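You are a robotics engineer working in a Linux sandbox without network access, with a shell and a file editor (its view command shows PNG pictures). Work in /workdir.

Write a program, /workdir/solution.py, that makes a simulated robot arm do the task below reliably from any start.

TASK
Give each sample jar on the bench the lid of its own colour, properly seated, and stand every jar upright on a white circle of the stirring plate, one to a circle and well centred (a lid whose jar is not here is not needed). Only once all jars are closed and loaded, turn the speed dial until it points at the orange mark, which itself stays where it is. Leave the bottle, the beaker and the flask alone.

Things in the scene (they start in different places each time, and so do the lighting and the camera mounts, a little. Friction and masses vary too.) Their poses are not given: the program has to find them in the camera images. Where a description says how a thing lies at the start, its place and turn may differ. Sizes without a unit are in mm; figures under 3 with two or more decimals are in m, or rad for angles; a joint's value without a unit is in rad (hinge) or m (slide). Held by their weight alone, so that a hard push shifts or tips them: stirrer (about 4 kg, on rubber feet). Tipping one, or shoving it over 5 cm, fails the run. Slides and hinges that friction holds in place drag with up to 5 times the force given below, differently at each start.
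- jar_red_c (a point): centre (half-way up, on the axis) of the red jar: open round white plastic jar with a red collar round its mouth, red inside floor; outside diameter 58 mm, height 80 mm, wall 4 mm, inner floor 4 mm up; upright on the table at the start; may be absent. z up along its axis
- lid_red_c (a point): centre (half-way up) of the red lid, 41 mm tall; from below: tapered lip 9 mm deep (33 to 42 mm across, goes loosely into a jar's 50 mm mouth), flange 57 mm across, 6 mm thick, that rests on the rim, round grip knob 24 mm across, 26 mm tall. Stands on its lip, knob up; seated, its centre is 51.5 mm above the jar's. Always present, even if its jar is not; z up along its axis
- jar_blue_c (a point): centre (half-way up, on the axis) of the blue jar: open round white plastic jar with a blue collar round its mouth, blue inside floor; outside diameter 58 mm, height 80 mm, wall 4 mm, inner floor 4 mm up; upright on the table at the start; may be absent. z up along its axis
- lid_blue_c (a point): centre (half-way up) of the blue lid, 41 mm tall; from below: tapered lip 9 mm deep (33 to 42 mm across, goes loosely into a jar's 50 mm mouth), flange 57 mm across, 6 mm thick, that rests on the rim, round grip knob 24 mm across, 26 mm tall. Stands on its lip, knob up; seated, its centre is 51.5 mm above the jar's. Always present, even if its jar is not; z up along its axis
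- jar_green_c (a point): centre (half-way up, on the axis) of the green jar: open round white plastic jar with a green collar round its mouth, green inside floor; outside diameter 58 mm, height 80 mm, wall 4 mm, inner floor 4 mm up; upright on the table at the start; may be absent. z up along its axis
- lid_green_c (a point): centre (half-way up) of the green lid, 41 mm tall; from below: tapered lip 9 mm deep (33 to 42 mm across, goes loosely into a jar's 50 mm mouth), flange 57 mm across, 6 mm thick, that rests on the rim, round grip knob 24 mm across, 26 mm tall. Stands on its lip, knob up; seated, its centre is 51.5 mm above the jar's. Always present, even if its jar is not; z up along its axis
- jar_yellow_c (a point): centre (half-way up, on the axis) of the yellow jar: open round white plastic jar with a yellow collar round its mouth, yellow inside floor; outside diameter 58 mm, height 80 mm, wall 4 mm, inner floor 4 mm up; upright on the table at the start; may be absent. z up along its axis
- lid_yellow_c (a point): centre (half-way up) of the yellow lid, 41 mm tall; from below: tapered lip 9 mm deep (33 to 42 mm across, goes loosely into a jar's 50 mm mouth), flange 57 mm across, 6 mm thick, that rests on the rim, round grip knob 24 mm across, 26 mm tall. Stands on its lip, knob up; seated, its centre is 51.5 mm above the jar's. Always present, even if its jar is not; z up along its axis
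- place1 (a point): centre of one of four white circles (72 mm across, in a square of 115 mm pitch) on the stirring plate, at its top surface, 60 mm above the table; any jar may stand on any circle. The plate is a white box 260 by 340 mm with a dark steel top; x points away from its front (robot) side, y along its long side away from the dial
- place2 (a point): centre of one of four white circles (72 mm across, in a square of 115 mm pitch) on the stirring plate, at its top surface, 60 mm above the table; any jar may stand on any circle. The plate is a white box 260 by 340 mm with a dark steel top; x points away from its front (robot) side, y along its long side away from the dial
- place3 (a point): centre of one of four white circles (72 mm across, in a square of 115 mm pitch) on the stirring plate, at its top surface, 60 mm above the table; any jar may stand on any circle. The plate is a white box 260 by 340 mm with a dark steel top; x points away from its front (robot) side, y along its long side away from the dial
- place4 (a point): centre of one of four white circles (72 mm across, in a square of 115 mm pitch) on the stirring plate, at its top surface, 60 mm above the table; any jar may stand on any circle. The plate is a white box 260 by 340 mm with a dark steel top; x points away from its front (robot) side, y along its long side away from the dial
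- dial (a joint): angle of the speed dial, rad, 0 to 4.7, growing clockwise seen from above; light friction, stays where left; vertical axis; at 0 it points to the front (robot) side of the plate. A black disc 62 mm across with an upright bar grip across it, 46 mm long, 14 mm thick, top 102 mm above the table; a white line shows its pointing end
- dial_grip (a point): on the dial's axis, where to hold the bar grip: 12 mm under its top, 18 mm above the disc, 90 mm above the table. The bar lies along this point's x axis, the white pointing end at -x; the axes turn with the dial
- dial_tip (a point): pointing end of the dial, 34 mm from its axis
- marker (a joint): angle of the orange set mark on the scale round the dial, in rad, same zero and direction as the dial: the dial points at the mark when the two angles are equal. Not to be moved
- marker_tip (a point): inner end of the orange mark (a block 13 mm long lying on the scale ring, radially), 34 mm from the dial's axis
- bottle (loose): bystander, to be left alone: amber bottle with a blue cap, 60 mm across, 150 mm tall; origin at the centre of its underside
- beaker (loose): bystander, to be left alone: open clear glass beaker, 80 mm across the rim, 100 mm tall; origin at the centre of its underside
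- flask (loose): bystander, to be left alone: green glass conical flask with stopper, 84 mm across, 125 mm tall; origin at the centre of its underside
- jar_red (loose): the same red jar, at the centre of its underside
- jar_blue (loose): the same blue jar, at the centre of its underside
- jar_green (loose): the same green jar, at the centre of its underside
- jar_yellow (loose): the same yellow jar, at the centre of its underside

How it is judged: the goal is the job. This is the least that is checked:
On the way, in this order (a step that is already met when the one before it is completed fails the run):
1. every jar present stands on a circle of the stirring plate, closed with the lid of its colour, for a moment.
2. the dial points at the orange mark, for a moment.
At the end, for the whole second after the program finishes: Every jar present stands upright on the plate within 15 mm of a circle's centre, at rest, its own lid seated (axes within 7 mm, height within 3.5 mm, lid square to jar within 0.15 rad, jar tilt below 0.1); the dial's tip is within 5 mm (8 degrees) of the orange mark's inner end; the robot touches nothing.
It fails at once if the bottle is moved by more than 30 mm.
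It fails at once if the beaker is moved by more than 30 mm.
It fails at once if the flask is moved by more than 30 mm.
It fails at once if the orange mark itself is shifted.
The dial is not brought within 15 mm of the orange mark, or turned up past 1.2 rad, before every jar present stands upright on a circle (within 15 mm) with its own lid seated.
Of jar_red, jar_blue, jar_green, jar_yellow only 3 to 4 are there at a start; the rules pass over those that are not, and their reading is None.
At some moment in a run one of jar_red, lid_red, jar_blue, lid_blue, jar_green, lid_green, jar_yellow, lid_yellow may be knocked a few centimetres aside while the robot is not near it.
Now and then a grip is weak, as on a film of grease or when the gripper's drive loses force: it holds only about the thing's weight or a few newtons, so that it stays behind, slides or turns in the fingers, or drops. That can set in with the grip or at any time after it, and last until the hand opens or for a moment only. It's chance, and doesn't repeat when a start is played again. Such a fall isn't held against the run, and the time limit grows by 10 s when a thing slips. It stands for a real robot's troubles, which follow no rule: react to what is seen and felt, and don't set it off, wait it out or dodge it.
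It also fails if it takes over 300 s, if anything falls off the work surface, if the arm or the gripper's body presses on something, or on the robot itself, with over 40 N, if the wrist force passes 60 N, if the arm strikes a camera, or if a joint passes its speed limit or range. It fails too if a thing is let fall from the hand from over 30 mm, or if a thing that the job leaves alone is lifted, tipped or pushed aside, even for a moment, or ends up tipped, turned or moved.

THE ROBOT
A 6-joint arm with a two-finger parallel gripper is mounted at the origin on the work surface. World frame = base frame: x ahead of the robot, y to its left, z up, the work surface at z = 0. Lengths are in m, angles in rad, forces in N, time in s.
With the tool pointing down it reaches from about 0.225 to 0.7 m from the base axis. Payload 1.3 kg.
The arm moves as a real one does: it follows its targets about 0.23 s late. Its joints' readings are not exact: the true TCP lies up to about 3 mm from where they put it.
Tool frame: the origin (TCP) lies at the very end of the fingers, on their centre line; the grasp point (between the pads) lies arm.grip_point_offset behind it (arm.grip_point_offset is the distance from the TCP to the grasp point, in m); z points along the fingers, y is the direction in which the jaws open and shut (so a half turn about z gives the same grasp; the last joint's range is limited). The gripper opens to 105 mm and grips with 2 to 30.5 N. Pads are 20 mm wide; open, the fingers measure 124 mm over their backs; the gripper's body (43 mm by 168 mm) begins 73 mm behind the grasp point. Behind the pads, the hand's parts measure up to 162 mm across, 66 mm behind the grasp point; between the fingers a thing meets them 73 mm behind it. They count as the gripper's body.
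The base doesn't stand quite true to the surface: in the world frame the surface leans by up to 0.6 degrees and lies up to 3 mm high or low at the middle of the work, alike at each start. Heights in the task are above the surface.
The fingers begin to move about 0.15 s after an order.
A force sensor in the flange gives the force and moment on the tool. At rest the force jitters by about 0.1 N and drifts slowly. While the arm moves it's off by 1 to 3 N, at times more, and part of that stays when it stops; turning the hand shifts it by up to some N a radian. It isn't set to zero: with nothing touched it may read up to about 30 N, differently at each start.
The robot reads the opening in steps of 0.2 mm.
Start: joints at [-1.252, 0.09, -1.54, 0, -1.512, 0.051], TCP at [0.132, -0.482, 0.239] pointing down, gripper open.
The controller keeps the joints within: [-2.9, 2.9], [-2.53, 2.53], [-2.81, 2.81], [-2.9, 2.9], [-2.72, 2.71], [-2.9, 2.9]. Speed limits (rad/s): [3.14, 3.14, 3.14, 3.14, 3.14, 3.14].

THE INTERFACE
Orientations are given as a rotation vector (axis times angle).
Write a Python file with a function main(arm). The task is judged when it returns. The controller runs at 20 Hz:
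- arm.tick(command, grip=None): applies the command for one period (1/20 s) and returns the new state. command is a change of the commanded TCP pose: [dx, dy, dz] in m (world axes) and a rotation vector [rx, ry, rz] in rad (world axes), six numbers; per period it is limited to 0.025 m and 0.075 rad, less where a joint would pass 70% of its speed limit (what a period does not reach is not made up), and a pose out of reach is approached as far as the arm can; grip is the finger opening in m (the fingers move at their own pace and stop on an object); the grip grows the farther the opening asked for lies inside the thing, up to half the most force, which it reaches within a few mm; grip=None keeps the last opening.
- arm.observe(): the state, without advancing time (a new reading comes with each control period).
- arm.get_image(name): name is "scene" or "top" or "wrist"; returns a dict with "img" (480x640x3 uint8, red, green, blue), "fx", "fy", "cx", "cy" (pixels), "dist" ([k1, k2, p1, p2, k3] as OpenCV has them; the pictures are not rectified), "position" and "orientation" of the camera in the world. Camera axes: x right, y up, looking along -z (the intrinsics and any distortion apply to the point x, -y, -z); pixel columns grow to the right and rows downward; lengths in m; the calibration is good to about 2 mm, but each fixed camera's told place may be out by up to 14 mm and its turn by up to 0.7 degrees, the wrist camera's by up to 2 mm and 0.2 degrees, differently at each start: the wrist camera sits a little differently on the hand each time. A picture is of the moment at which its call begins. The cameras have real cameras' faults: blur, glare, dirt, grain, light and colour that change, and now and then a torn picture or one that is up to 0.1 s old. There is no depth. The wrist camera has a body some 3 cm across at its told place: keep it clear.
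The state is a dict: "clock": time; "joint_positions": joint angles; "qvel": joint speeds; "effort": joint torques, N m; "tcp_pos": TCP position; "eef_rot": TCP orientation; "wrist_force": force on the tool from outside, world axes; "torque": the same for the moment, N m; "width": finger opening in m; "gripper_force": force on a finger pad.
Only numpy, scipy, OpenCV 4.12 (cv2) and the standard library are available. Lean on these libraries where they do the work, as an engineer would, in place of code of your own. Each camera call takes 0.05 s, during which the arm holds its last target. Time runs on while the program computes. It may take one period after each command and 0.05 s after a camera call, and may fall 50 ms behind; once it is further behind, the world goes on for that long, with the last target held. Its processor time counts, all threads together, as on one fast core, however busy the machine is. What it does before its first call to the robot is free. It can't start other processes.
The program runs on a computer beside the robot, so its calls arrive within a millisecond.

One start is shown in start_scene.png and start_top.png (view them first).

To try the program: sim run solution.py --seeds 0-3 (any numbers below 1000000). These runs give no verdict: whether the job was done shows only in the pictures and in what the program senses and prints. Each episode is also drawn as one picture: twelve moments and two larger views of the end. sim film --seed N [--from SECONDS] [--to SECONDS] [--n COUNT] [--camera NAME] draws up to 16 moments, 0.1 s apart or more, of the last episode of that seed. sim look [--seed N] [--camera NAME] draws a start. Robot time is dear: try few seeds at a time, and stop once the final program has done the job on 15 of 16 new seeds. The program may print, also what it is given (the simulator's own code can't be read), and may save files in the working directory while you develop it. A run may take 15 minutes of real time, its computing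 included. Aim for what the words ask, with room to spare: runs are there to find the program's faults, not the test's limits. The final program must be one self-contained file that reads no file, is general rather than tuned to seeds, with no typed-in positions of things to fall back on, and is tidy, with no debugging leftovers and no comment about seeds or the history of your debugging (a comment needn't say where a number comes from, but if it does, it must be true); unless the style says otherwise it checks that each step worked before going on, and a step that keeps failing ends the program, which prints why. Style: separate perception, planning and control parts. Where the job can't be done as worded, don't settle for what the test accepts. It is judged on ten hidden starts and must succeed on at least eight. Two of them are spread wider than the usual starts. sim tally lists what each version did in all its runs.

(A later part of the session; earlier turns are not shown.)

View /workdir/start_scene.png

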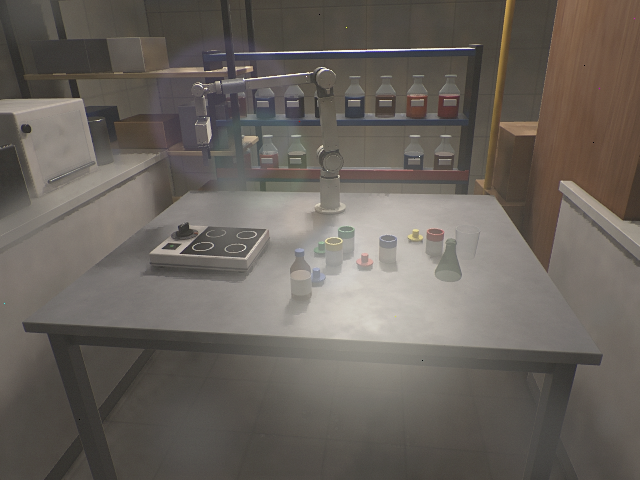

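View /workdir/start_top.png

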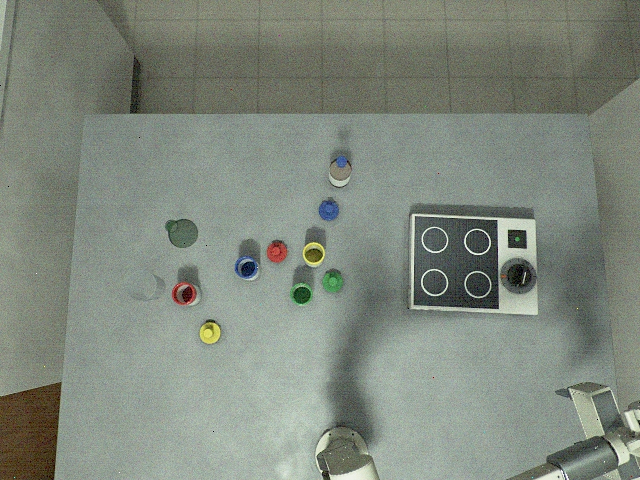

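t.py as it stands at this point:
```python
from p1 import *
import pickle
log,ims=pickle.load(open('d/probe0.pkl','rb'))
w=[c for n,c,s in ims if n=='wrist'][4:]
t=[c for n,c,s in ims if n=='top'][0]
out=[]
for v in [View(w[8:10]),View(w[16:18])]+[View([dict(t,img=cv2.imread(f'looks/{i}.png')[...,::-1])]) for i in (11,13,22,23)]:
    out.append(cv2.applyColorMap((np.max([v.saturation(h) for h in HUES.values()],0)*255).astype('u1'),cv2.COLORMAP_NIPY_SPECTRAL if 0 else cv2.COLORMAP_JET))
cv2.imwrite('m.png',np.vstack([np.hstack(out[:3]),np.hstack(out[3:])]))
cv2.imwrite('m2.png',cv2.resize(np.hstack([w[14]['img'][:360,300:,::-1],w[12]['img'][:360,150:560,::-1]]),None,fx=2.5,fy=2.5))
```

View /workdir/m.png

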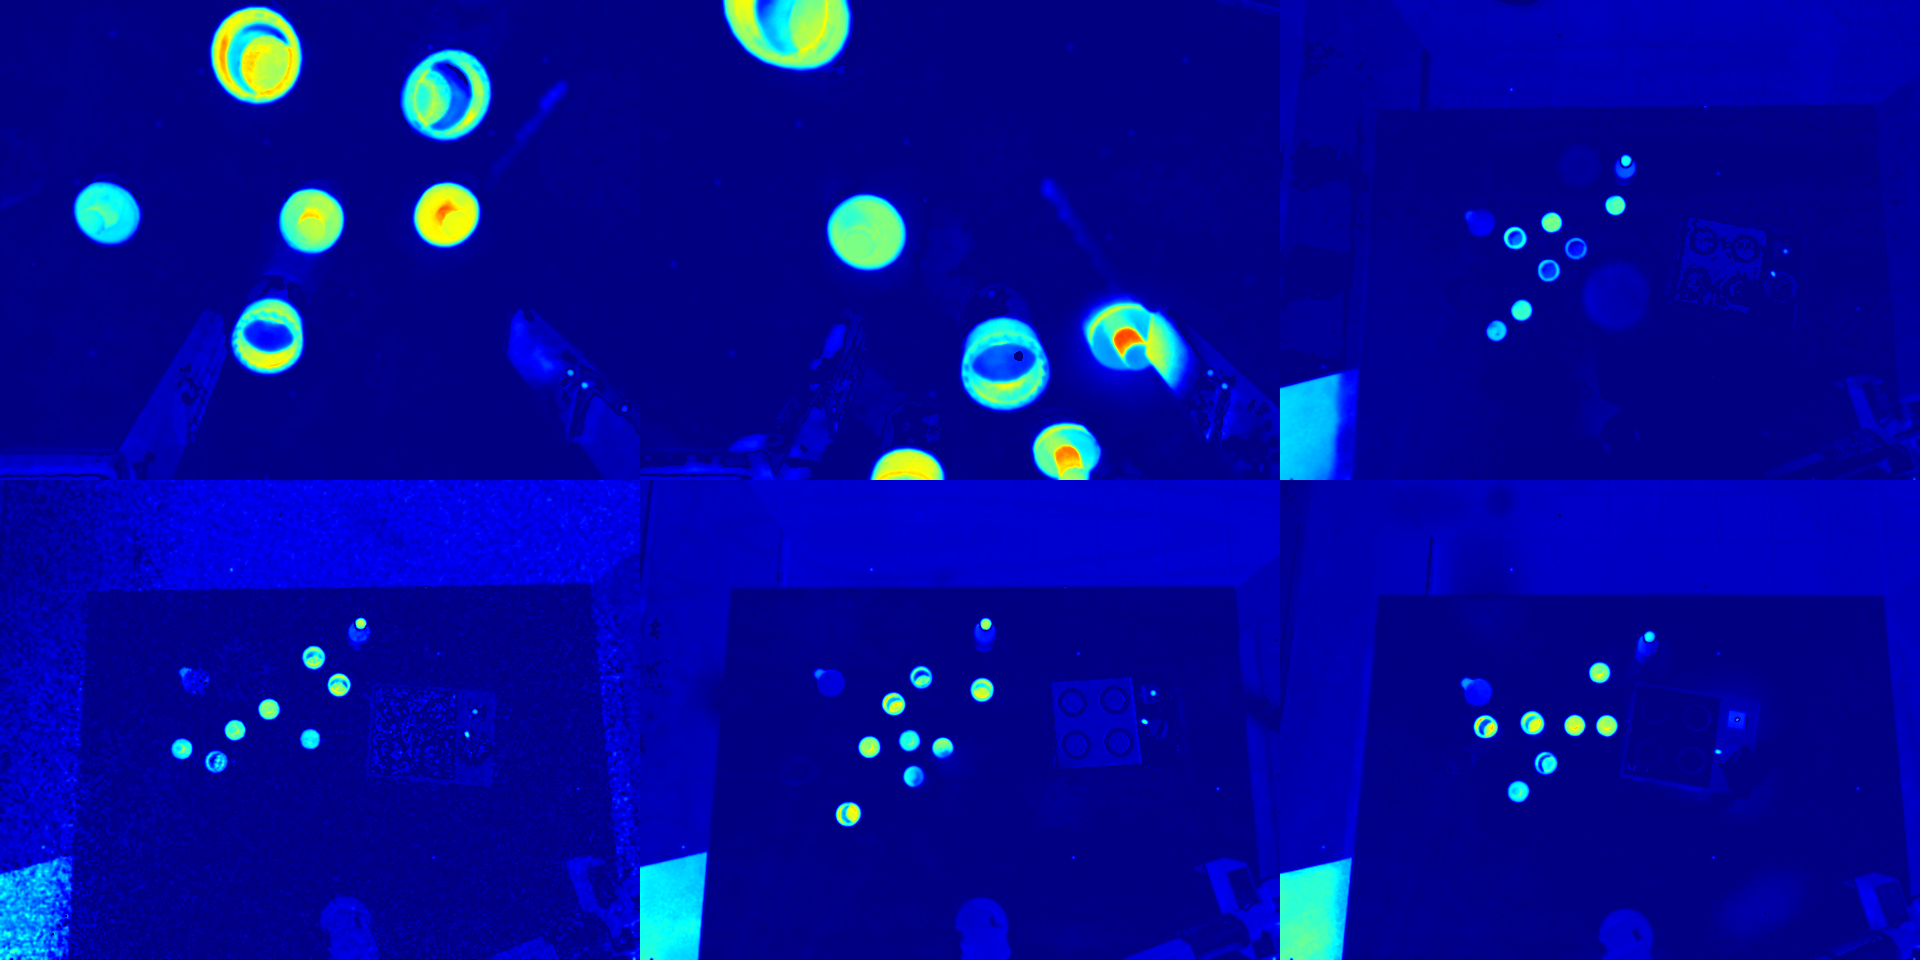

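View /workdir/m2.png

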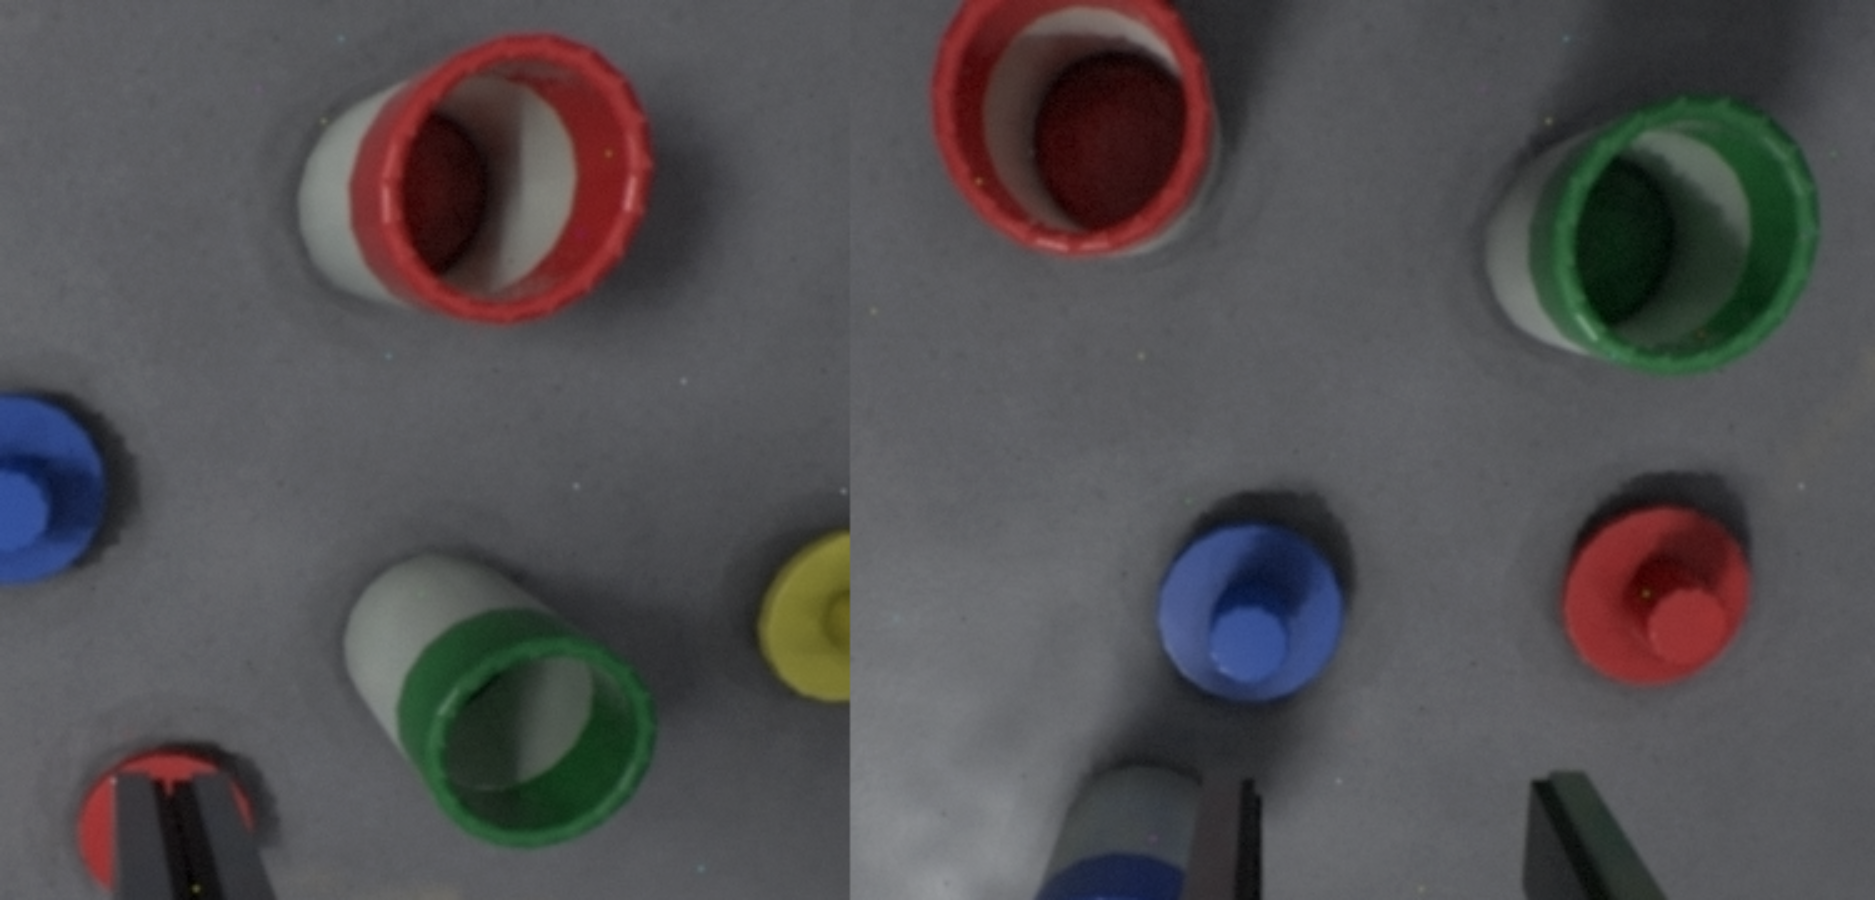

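```bash
cd /workdir; cat > p2.py <<'E'

    def chroma(self, hue):
        """Strength of this hue. Unlike saturation it blurs evenly across an edge."""
        angles = np.radians(hue - np.array([[0.0, 120.0, 240.0]]))
        return np.maximum(cv2.transform(self.image, np.cos(angles)), 0)

    def blobs(self, colour, threshold=0.17, min_area=30):
        """Outlines of the patches of a colour."""
        mask = (self.saturation(HUES[colour]) > threshold).astype(np.uint8) & self.valid
        mask = cv2.morphologyEx(mask, cv2.MORPH_CLOSE, np.ones((3, 3), np.uint8))
        outlines = cv2.findContours(mask, cv2.RETR_EXTERNAL, cv2.CHAIN_APPROX_NONE)[0]
        return [o for o in outlines if cv2.contourArea(cv2.convexHull(o)) > min_area]


ROUND = np.array([heading(a) for a in np.linspace(0, 2 * np.pi, 40, endpoint=False)])


def descend(cost, steps, tolerance=0.03):
    """Minimise cost from zero, where `steps` gives the scale of each parameter."""
    steps = np.asarray(steps, float)
    simplex = np.vstack([np.zeros(len(steps)), np.eye(len(steps))])
    result = minimize(lambda u: cost(u * steps), simplex[0], method="Nelder-Mead",
                      options=dict(initial_simplex=simplex, xatol=tolerance, fatol=np.inf,
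                                   maxfev=50 * len(steps)))
    return result.x * steps


class Silhouette:
    """Compares the coloured outline an item would have with a window of a picture."""

    def __init__(self, view, item, reach=0.06):
        self.view = view
        middle = item.at(item.colour_height)
        self.scale = view.matrix[0, 0] / np.linalg.norm(middle - view.origin)  # pixels per metre
        pixel = view.project(middle)
        self.corner = np.clip(pixel - reach * self.scale, 0, [624, 464]).astype(int)
        far = np.clip(pixel + reach * self.scale, self.corner + 16, [640, 480]).astype(int)
        window = np.s_[self.corner[1]:far[1], self.corner[0]:far[0]]
        self.valid = view.valid[window].astype(np.float32)
        saturation = view.saturation(HUES[item.colour])[window] * self.valid
        level = np.percentile(saturation[saturation > 0.15], 80) if (saturation > 0.15).any() else 1.0
        self.mask = (saturation > max(0.12, 0.48 * level)).astype(np.float32)
        for outline in cv2.findContours(self.mask.astype(np.uint8), cv2.RETR_EXTERNAL,
                                        cv2.CHAIN_APPROX_SIMPLE)[0]:
            cv2.drawContours(self.mask, [outline], 0, 1.0, cv2.FILLED)
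        chroma = view.chroma(HUES[item.colour])[window]
        chroma = cv2.GaussianBlur(chroma * cv2.dilate(self.mask, np.ones((13, 13))), (0, 0), 1.6)
        self.area_gain = (2 * self.mask - 1) * self.valid
        self.edge_gain = -cv2.Laplacian(chroma, cv2.CV_32F) * self.valid

    def draw(self, item):
        across = np.cross(item.axis, [0.6, 0.8, 0.0] if abs(item.axis[2]) > 0.9 else UP)
        across /= np.linalg.norm(across)
        unit = ROUND[:, :2] @ np.array([across, np.cross(item.axis, across)])
        canvas = np.zeros(self.mask.shape, np.float32)

        def fill(value, *circles):
            # The fill includes its border, so the circles are drawn half a pixel smaller.
            points = np.vstack([item.at(h) + (r - 0.5 / self.scale) * unit for r, h in circles])
            pixels = np.clip(self.view.project(points) - self.corner, -2000, 2000)
            cv2.fillConvexPoly(canvas, cv2.convexHull((16 * pixels).astype(np.int32)), value, shift=4)

        if item.kind != "lid":
            fill(1, (JAR_RADIUS, COLLAR_BOTTOM), (JAR_RADIUS, JAR_HEIGHT))
            if (self.view.origin - item.pos) @ item.axis < COLLAR_BOTTOM:
                fill(0, (JAR_RADIUS, 0), (JAR_RADIUS, COLLAR_BOTTOM))
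        if item.kind != "jar":
            base = LID_SEAT if item.kind == "closed" else 0.0
            fill(1, (LIP_RADIUS, base), (0.021, base + FLANGE_BOTTOM))
            fill(1, (FLANGE_RADIUS, base + FLANGE_BOTTOM), (FLANGE_RADIUS, base + FLANGE_TOP))
            fill(1, (KNOB_RADIUS, base + FLANGE_TOP), (KNOB_RADIUS, base + LID_HEIGHT))
        return canvas

    def overlap(self, item):
        """Intersection over union with the colour in and around the outline; 0 if mostly hidden."""
        drawn = self.draw(item)
        seen = drawn * self.valid
        if seen.sum() < 0.2 * np.pi * (JAR_RADIUS * self.scale) ** 2:
            return 0.0
        band = 2 * int(0.006 * self.scale) + 1
        nearby = self.mask * cv2.dilate(drawn, np.ones((band, band)))
        return float((seen * self.mask).sum() / np.maximum(seen, nearby).sum())

    def fit(self, vary, steps, fine=True):
        """The best of the items vary(parameters): by area first, then by the edge."""
        found = descend(lambda p: -np.vdot(self.draw(vary(p)), self.area_gain), steps, 0.1)
        if fine:
            start = found
            found = start + descend(lambda p: -np.vdot(self.draw(vary(start + p)), self.edge_gain),
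                                    0.25 * np.asarray(steps), 0.06)
        item = vary(found)
        return replace(item, score=self.overlap(item))


def measure(view, guess, free_height=True):
    """Refine the place of an upright item."""
    ray = guess.at(guess.colour_height) - view.origin
    moves = np.array([[1, 0, 0], [0, 1, 0], ray / ray[2]])[:3 if free_height else 2]
    return Silhouette(view, guess).fit(lambda p: replace(guess, pos=guess.pos + p @ moves),
                                       [0.004, 0.004, 0.008][:len(moves)], fine=free_height)


def ring_contrast(view, image, centres, radius, side):
    """Brightness on circles, and just inside and outside them."""
    radii = radius + side * np.array([-1, 0, 1])
    points = np.reshape(centres, (-1, 1, 3)) + radii[:, None, None, None] * ROUND
    return view.sample(image, points.reshape(3, -1, 3))


def refine_plate(view, guess, free_height=True):
    """Fit the four circles; also returns the share of their length that shows white."""
    grey = np.log(view.grey + 10)

    def vary(p):
        return Plate(guess.centre + [p[0], p[1], p[3] if free_height else 0.0], guess.yaw + p[2])

    def ridge(image, plate, side):
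        inner, line, outer = ring_contrast(view, image, plate.circles, CIRCLE_RADIUS, side)
        return line - (inner + outer) / 2

    found = np.zeros(4 if free_height else 3)
    for blur, side in ((3.5, 0.010), (1.2, 0.006)):
        image, start = cv2.GaussianBlur(grey, (0, 0), blur if free_height else blur / 2.5), found
        found = start + descend(lambda p: -ridge(image, vary(start + p), side).mean(),
                                np.array([0.3, 0.3, 3.0, 0.5])[:len(found)] * side)
    return vary(found), float(np.mean(ridge(image, vary(found), 0.006) > 0.1))


class BenchMap:
    """The overhead picture resampled on level planes over the bench."""
    CELL = 0.002
    GRID = np.stack(np.meshgrid(np.arange(0.10, 0.90, CELL), np.arange(-0.66, 0.70, CELL),
                                indexing="ij"), axis=-1)

    def __init__(self, view):
        self.view = view

    def level(self, image, z):
        return self.view.sample(image, np.dstack([self.GRID, np.full(self.GRID.shape[:2], z)]))

    def correlate(self, image, z, plus, minus):
        """Mean over the annulus `plus` less the mean over the annulus `minus`, everywhere."""
        cells = np.arange(-32, 33) * self.CELL
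        radius = np.hypot(*np.meshgrid(cells, cells))
        plus, minus = ((radius >= low) & (radius <= high) for low, high in (plus, minus))
        minus &= ~plus
        kernel = plus / plus.sum() - minus / minus.sum()
        return cv2.filter2D(self.level(image, z), -1, kernel.astype(np.float32))

    def peak(self, response, taken=(), keep_out=0.05):
        for place in taken:
            response[np.linalg.norm(self.GRID - place[:2], axis=-1) < keep_out] = -np.inf
        return self.GRID[np.unravel_index(response.argmax(), response.shape)]

    def plate(self):
        rings = self.correlate(np.log(self.view.grey + 10), PLATE_HEIGHT, (0.032, 0.036), (0.026, 0.042))
        found = []
        for _ in CIRCLES:
            found.append(self.peak(rings, found[-1:]))
        centre = np.append(np.mean(found, axis=0), PLATE_HEIGHT)
        corners = (np.array(found) - centre[:2]) @ [1, 1j]
        square = np.angle(-np.sum(corners ** 4)) / 4

        def panel_brightness(plate):
            panel = [plate.point([x, y]) for x in (-0.11, -0.09, 0.11) for y in (-0.13, -0.16, -0.2)]
            return np.median(self.view.sample(self.view.grey, np.array([panel])))

        # The front faces the robot, so the white panel can only be at one of two sides.
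        turns = [Plate(centre, wrap(square + k * np.pi / 2)) for k in range(4)]
        facing = [plate for plate in turns if heading(plate.yaw) @ centre > 0]
        plate, white = refine_plate(self.view, max(facing, key=panel_brightness), free_height=False)
        if white < 0.6:
            raise StepFailed("the stirring plate's circles were not found")
        return plate

    def patches(self):
        """Colour and pixel of everything on the bench that may be a jar or a lid."""
        found = []
        for colour in HUES:
            for outline in self.view.blobs(colour, min_area=70):
                pixel, radius = cv2.minEnclosingCircle(outline)
                place = self.view.on_plane(pixel, 0.04)
                if radius < 35 and np.all(place[:2] > self.GRID[0, 0]) and np.all(place[:2] < self.GRID[-1, -1]):
                    found.append((colour, np.array(pixel)))
        return found

    def bystanders(self, plate, items):
        """Where the bottle, the flask and the beaker stand, given where everything else is."""
        view, grey = self.view, np.log(self.view.grey + 10)
        on_plate = plate.gap(self.GRID) < 0.02
        taken = list(items)
        places = {}
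        ridge = np.clip(cv2.GaussianBlur(grey, (0, 0), 0.7) - cv2.GaussianBlur(grey, (0, 0), 2.0), -0.02, 0.02)
        for name, response in (
                ("bottle", self.correlate(view.saturation(HUES["blue"]), 0.145, (0, 0.013), (0.019, 0.026))),
                ("flask", self.correlate(np.minimum(view.saturation(HUES["green"], 40), 0.1), 0.005,
                                         (0, 0.040), (0.045, 0.055))),
                ("beaker", self.correlate(ridge, 0.1, (0.037, 0.041), (0.031, 0.047)))):
            response[on_plate] = -np.inf
            places[name] = self.peak(response, taken, 0.06)
            taken.append(places[name])
        return places
E
cat p1.py p2.py > per.py; cat > t.py <<'E'
from per import *
import pickle,time
np.set_printoptions(precision=4,suppress=True)
log,ims=pickle.load(open('d/probe0.pkl','rb'))
w=[c for n,c,s in ims if n=='wrist'][4:]
t=[c for n,c,s in ims if n=='top'][0]
res=[]
for i in range(6,18,2):
    v=View(w[i:i+2])
    for col in HUES:
        for o in v.blobs(col,min_area=1000):
            px,r=cv2.minEnclosingCircle(o)
            if min(px[0]-r,px[1]-r,640-px[0]-r,480-px[1]-r)<5: continue
            t0=time.time();c=[]
            for k in('jar','lid'):
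                g=Item(k,col,np.zeros(3)); g.pos=v.on_plane(px,g.colour_height)*[1,1,0]
                c.append(measure(v,g,False))
            b=max(c,key=lambda a:a.score);m=measure(v,b)
            res.append((col,b.kind,i,str(np.int_(px)),[round(a.score,2) for a in c],str(b.pos),str(m.pos),round(m.score,3),round(time.time()-t0,3)))
for r in sorted(res):print(*r)
out=[]
import glob
for f in sorted(glob.glob('looks/*')):
    im=cv2.imread(f);t0=time.time();v=View([dict(t,img=im[...,::-1])]);B=BenchMap(v);p=B.plate();pa=B.patches()
    its=[v.on_plane(px,.04) for c,px in pa]
    its=[i for i,(c,px) in zip(its,pa) if v.sample(cv2.blur(v.saturation(HUES[c]),(19,19)),i[None,None])>.155]
    by=B.bystanders(p,its)
    for c,px in pa: cv2.circle(im,np.int32(px),2,(255,255,255),-1)
    for (n,q),z in zip(by.items(),(.145,0,.1)): cv2.putText(im,n[:2],np.int32(v.project(np.r_[q,z])),0,.5,(0,0,255));cv2.circle(im,np.int32(v.project(np.r_[q,z])),2,(0,0,255),-1)
    for q in p.circles+[p.dial]: cv2.circle(im,np.int32(v.project(q)),2,(0,255,255),-1)
    out.append(im[120:370,100:560])
print(time.time()-t0)
cv2.imwrite('m.png',np.vstack([np.hstack(out[i:i+5]) for i in range(0,30,5)]))
E
python3 t.py
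```

View /workdir/m.png

```text
blue jar 8 [267 335] [0.96, 0.79] [0.3083 0.3135 0.    ] [0.312  0.3132 0.0058] 0.966 0.016
blue jar 10 [453 257] [0.97, 0.69] [0.3086 0.3123 0.    ] [0.3112 0.3149 0.0056] 0.98 0.016
blue jar 12 [255 385] [0.54, 0.49] [0.3094 0.3153 0.    ] [ 0.2801  0.3238 -0.0312] 0.51 0.02
blue jar 14 [145 209] [0.97, 0.72] [0.3076 0.3092 0.    ] [0.3103 0.3098 0.0038] 0.976 0.015
blue lid 6 [ 92 220] [0.63, 0.96] [0.3952 0.2785 0.    ] [ 0.3935  0.2817 -0.0049] 0.931 0.02
blue lid 8 [311 220] [0.68, 0.95] [0.3954 0.2778 0.    ] [ 0.3941  0.2779 -0.0026] 0.937 0.023
blue lid 10 [483 143] [0.67, 0.95] [0.3949 0.2773 0.    ] [ 0.3945  0.2752 -0.0054] 0.919 0.022
blue lid 12 [310 244] [0.61, 0.96] [0.395  0.2773 0.    ] [ 0.3942  0.2778 -0.0019] 0.949 0.024
blue lid 14 [302 194] [0.63, 0.96] [0.3944 0.2735 0.    ] [ 0.3941  0.2726 -0.0037] 0.934 0.024
green jar 6 [162  92] [0.98, 0.76] [0.5037 0.1813 0.    ] [ 0.5035  0.1836 -0.0043] 0.974 0.017
green jar 8 [445  93] [0.97, 0.75] [0.5036 0.1801 0.    ] [ 0.5032  0.1802 -0.0002] 0.969 0.017
green jar 12 [479  89] [0.98, 0.77] [0.5035 0.1804 0.    ] [0.5034 0.1808 0.0006] 0.971 0.016
green jar 14 [511 289] [0.96, 0.71] [0.5029 0.1768 0.    ] [0.5013 0.1795 0.0034] 0.967 0.014
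green jar 16 [363 363] [0.97, 0.77] [0.5078 0.182  0.    ] [0.5088 0.1795 0.0037] 0.963 0.016
green lid 8 [106 212] [0.6, 0.98] [0.4023 0.4648 0.    ] [ 0.3989  0.4713 -0.0109] 0.954 0.023
green lid 10 [269 132] [0.69, 0.97] [0.403  0.4634 0.    ] [ 0.4021  0.4641 -0.0031] 0.956 0.027
green lid 12 [ 62 234] [0.58, 0.98] [0.4023 0.4652 0.    ] [ 0.3987  0.4718 -0.0093] 0.953 0.023
red jar 8 [256  54] [0.94, 0.75] [0.5293 0.3136 0.    ] [0.5289 0.3131 0.0025] 0.956 0.018
red lid 6 [227 213] [0.66, 0.96] [0.4009 0.1545 0.    ] [ 0.3992  0.1559 -0.0049] 0.936 0.025
red lid 8 [446 214] [0.65, 0.97] [0.4005 0.1542 0.    ] [ 0.3982  0.1516 -0.0074] 0.934 0.026
red lid 12 [472 237] [0.58, 0.98] [0.4008 0.1539 0.    ] [ 0.3975  0.1505 -0.0087] 0.931 0.025
red lid 14 [362 327] [0.19, 0.32] [0.3997 0.1509 0.    ] [ 0.352  -0.0424 -0.4003] 0.0 0.027
red lid 16 [491 350] [0.73, 0.86] [0.4064 0.1541 0.    ] [0.4112 0.1497 0.0157] 0.79 0.031
yellow lid 16 [226 231] [0.6, 0.98] [0.6297 0.1471 0.    ] [ 0.6306  0.1503 -0.0082] 0.931 0.025
0.331118106842041
```

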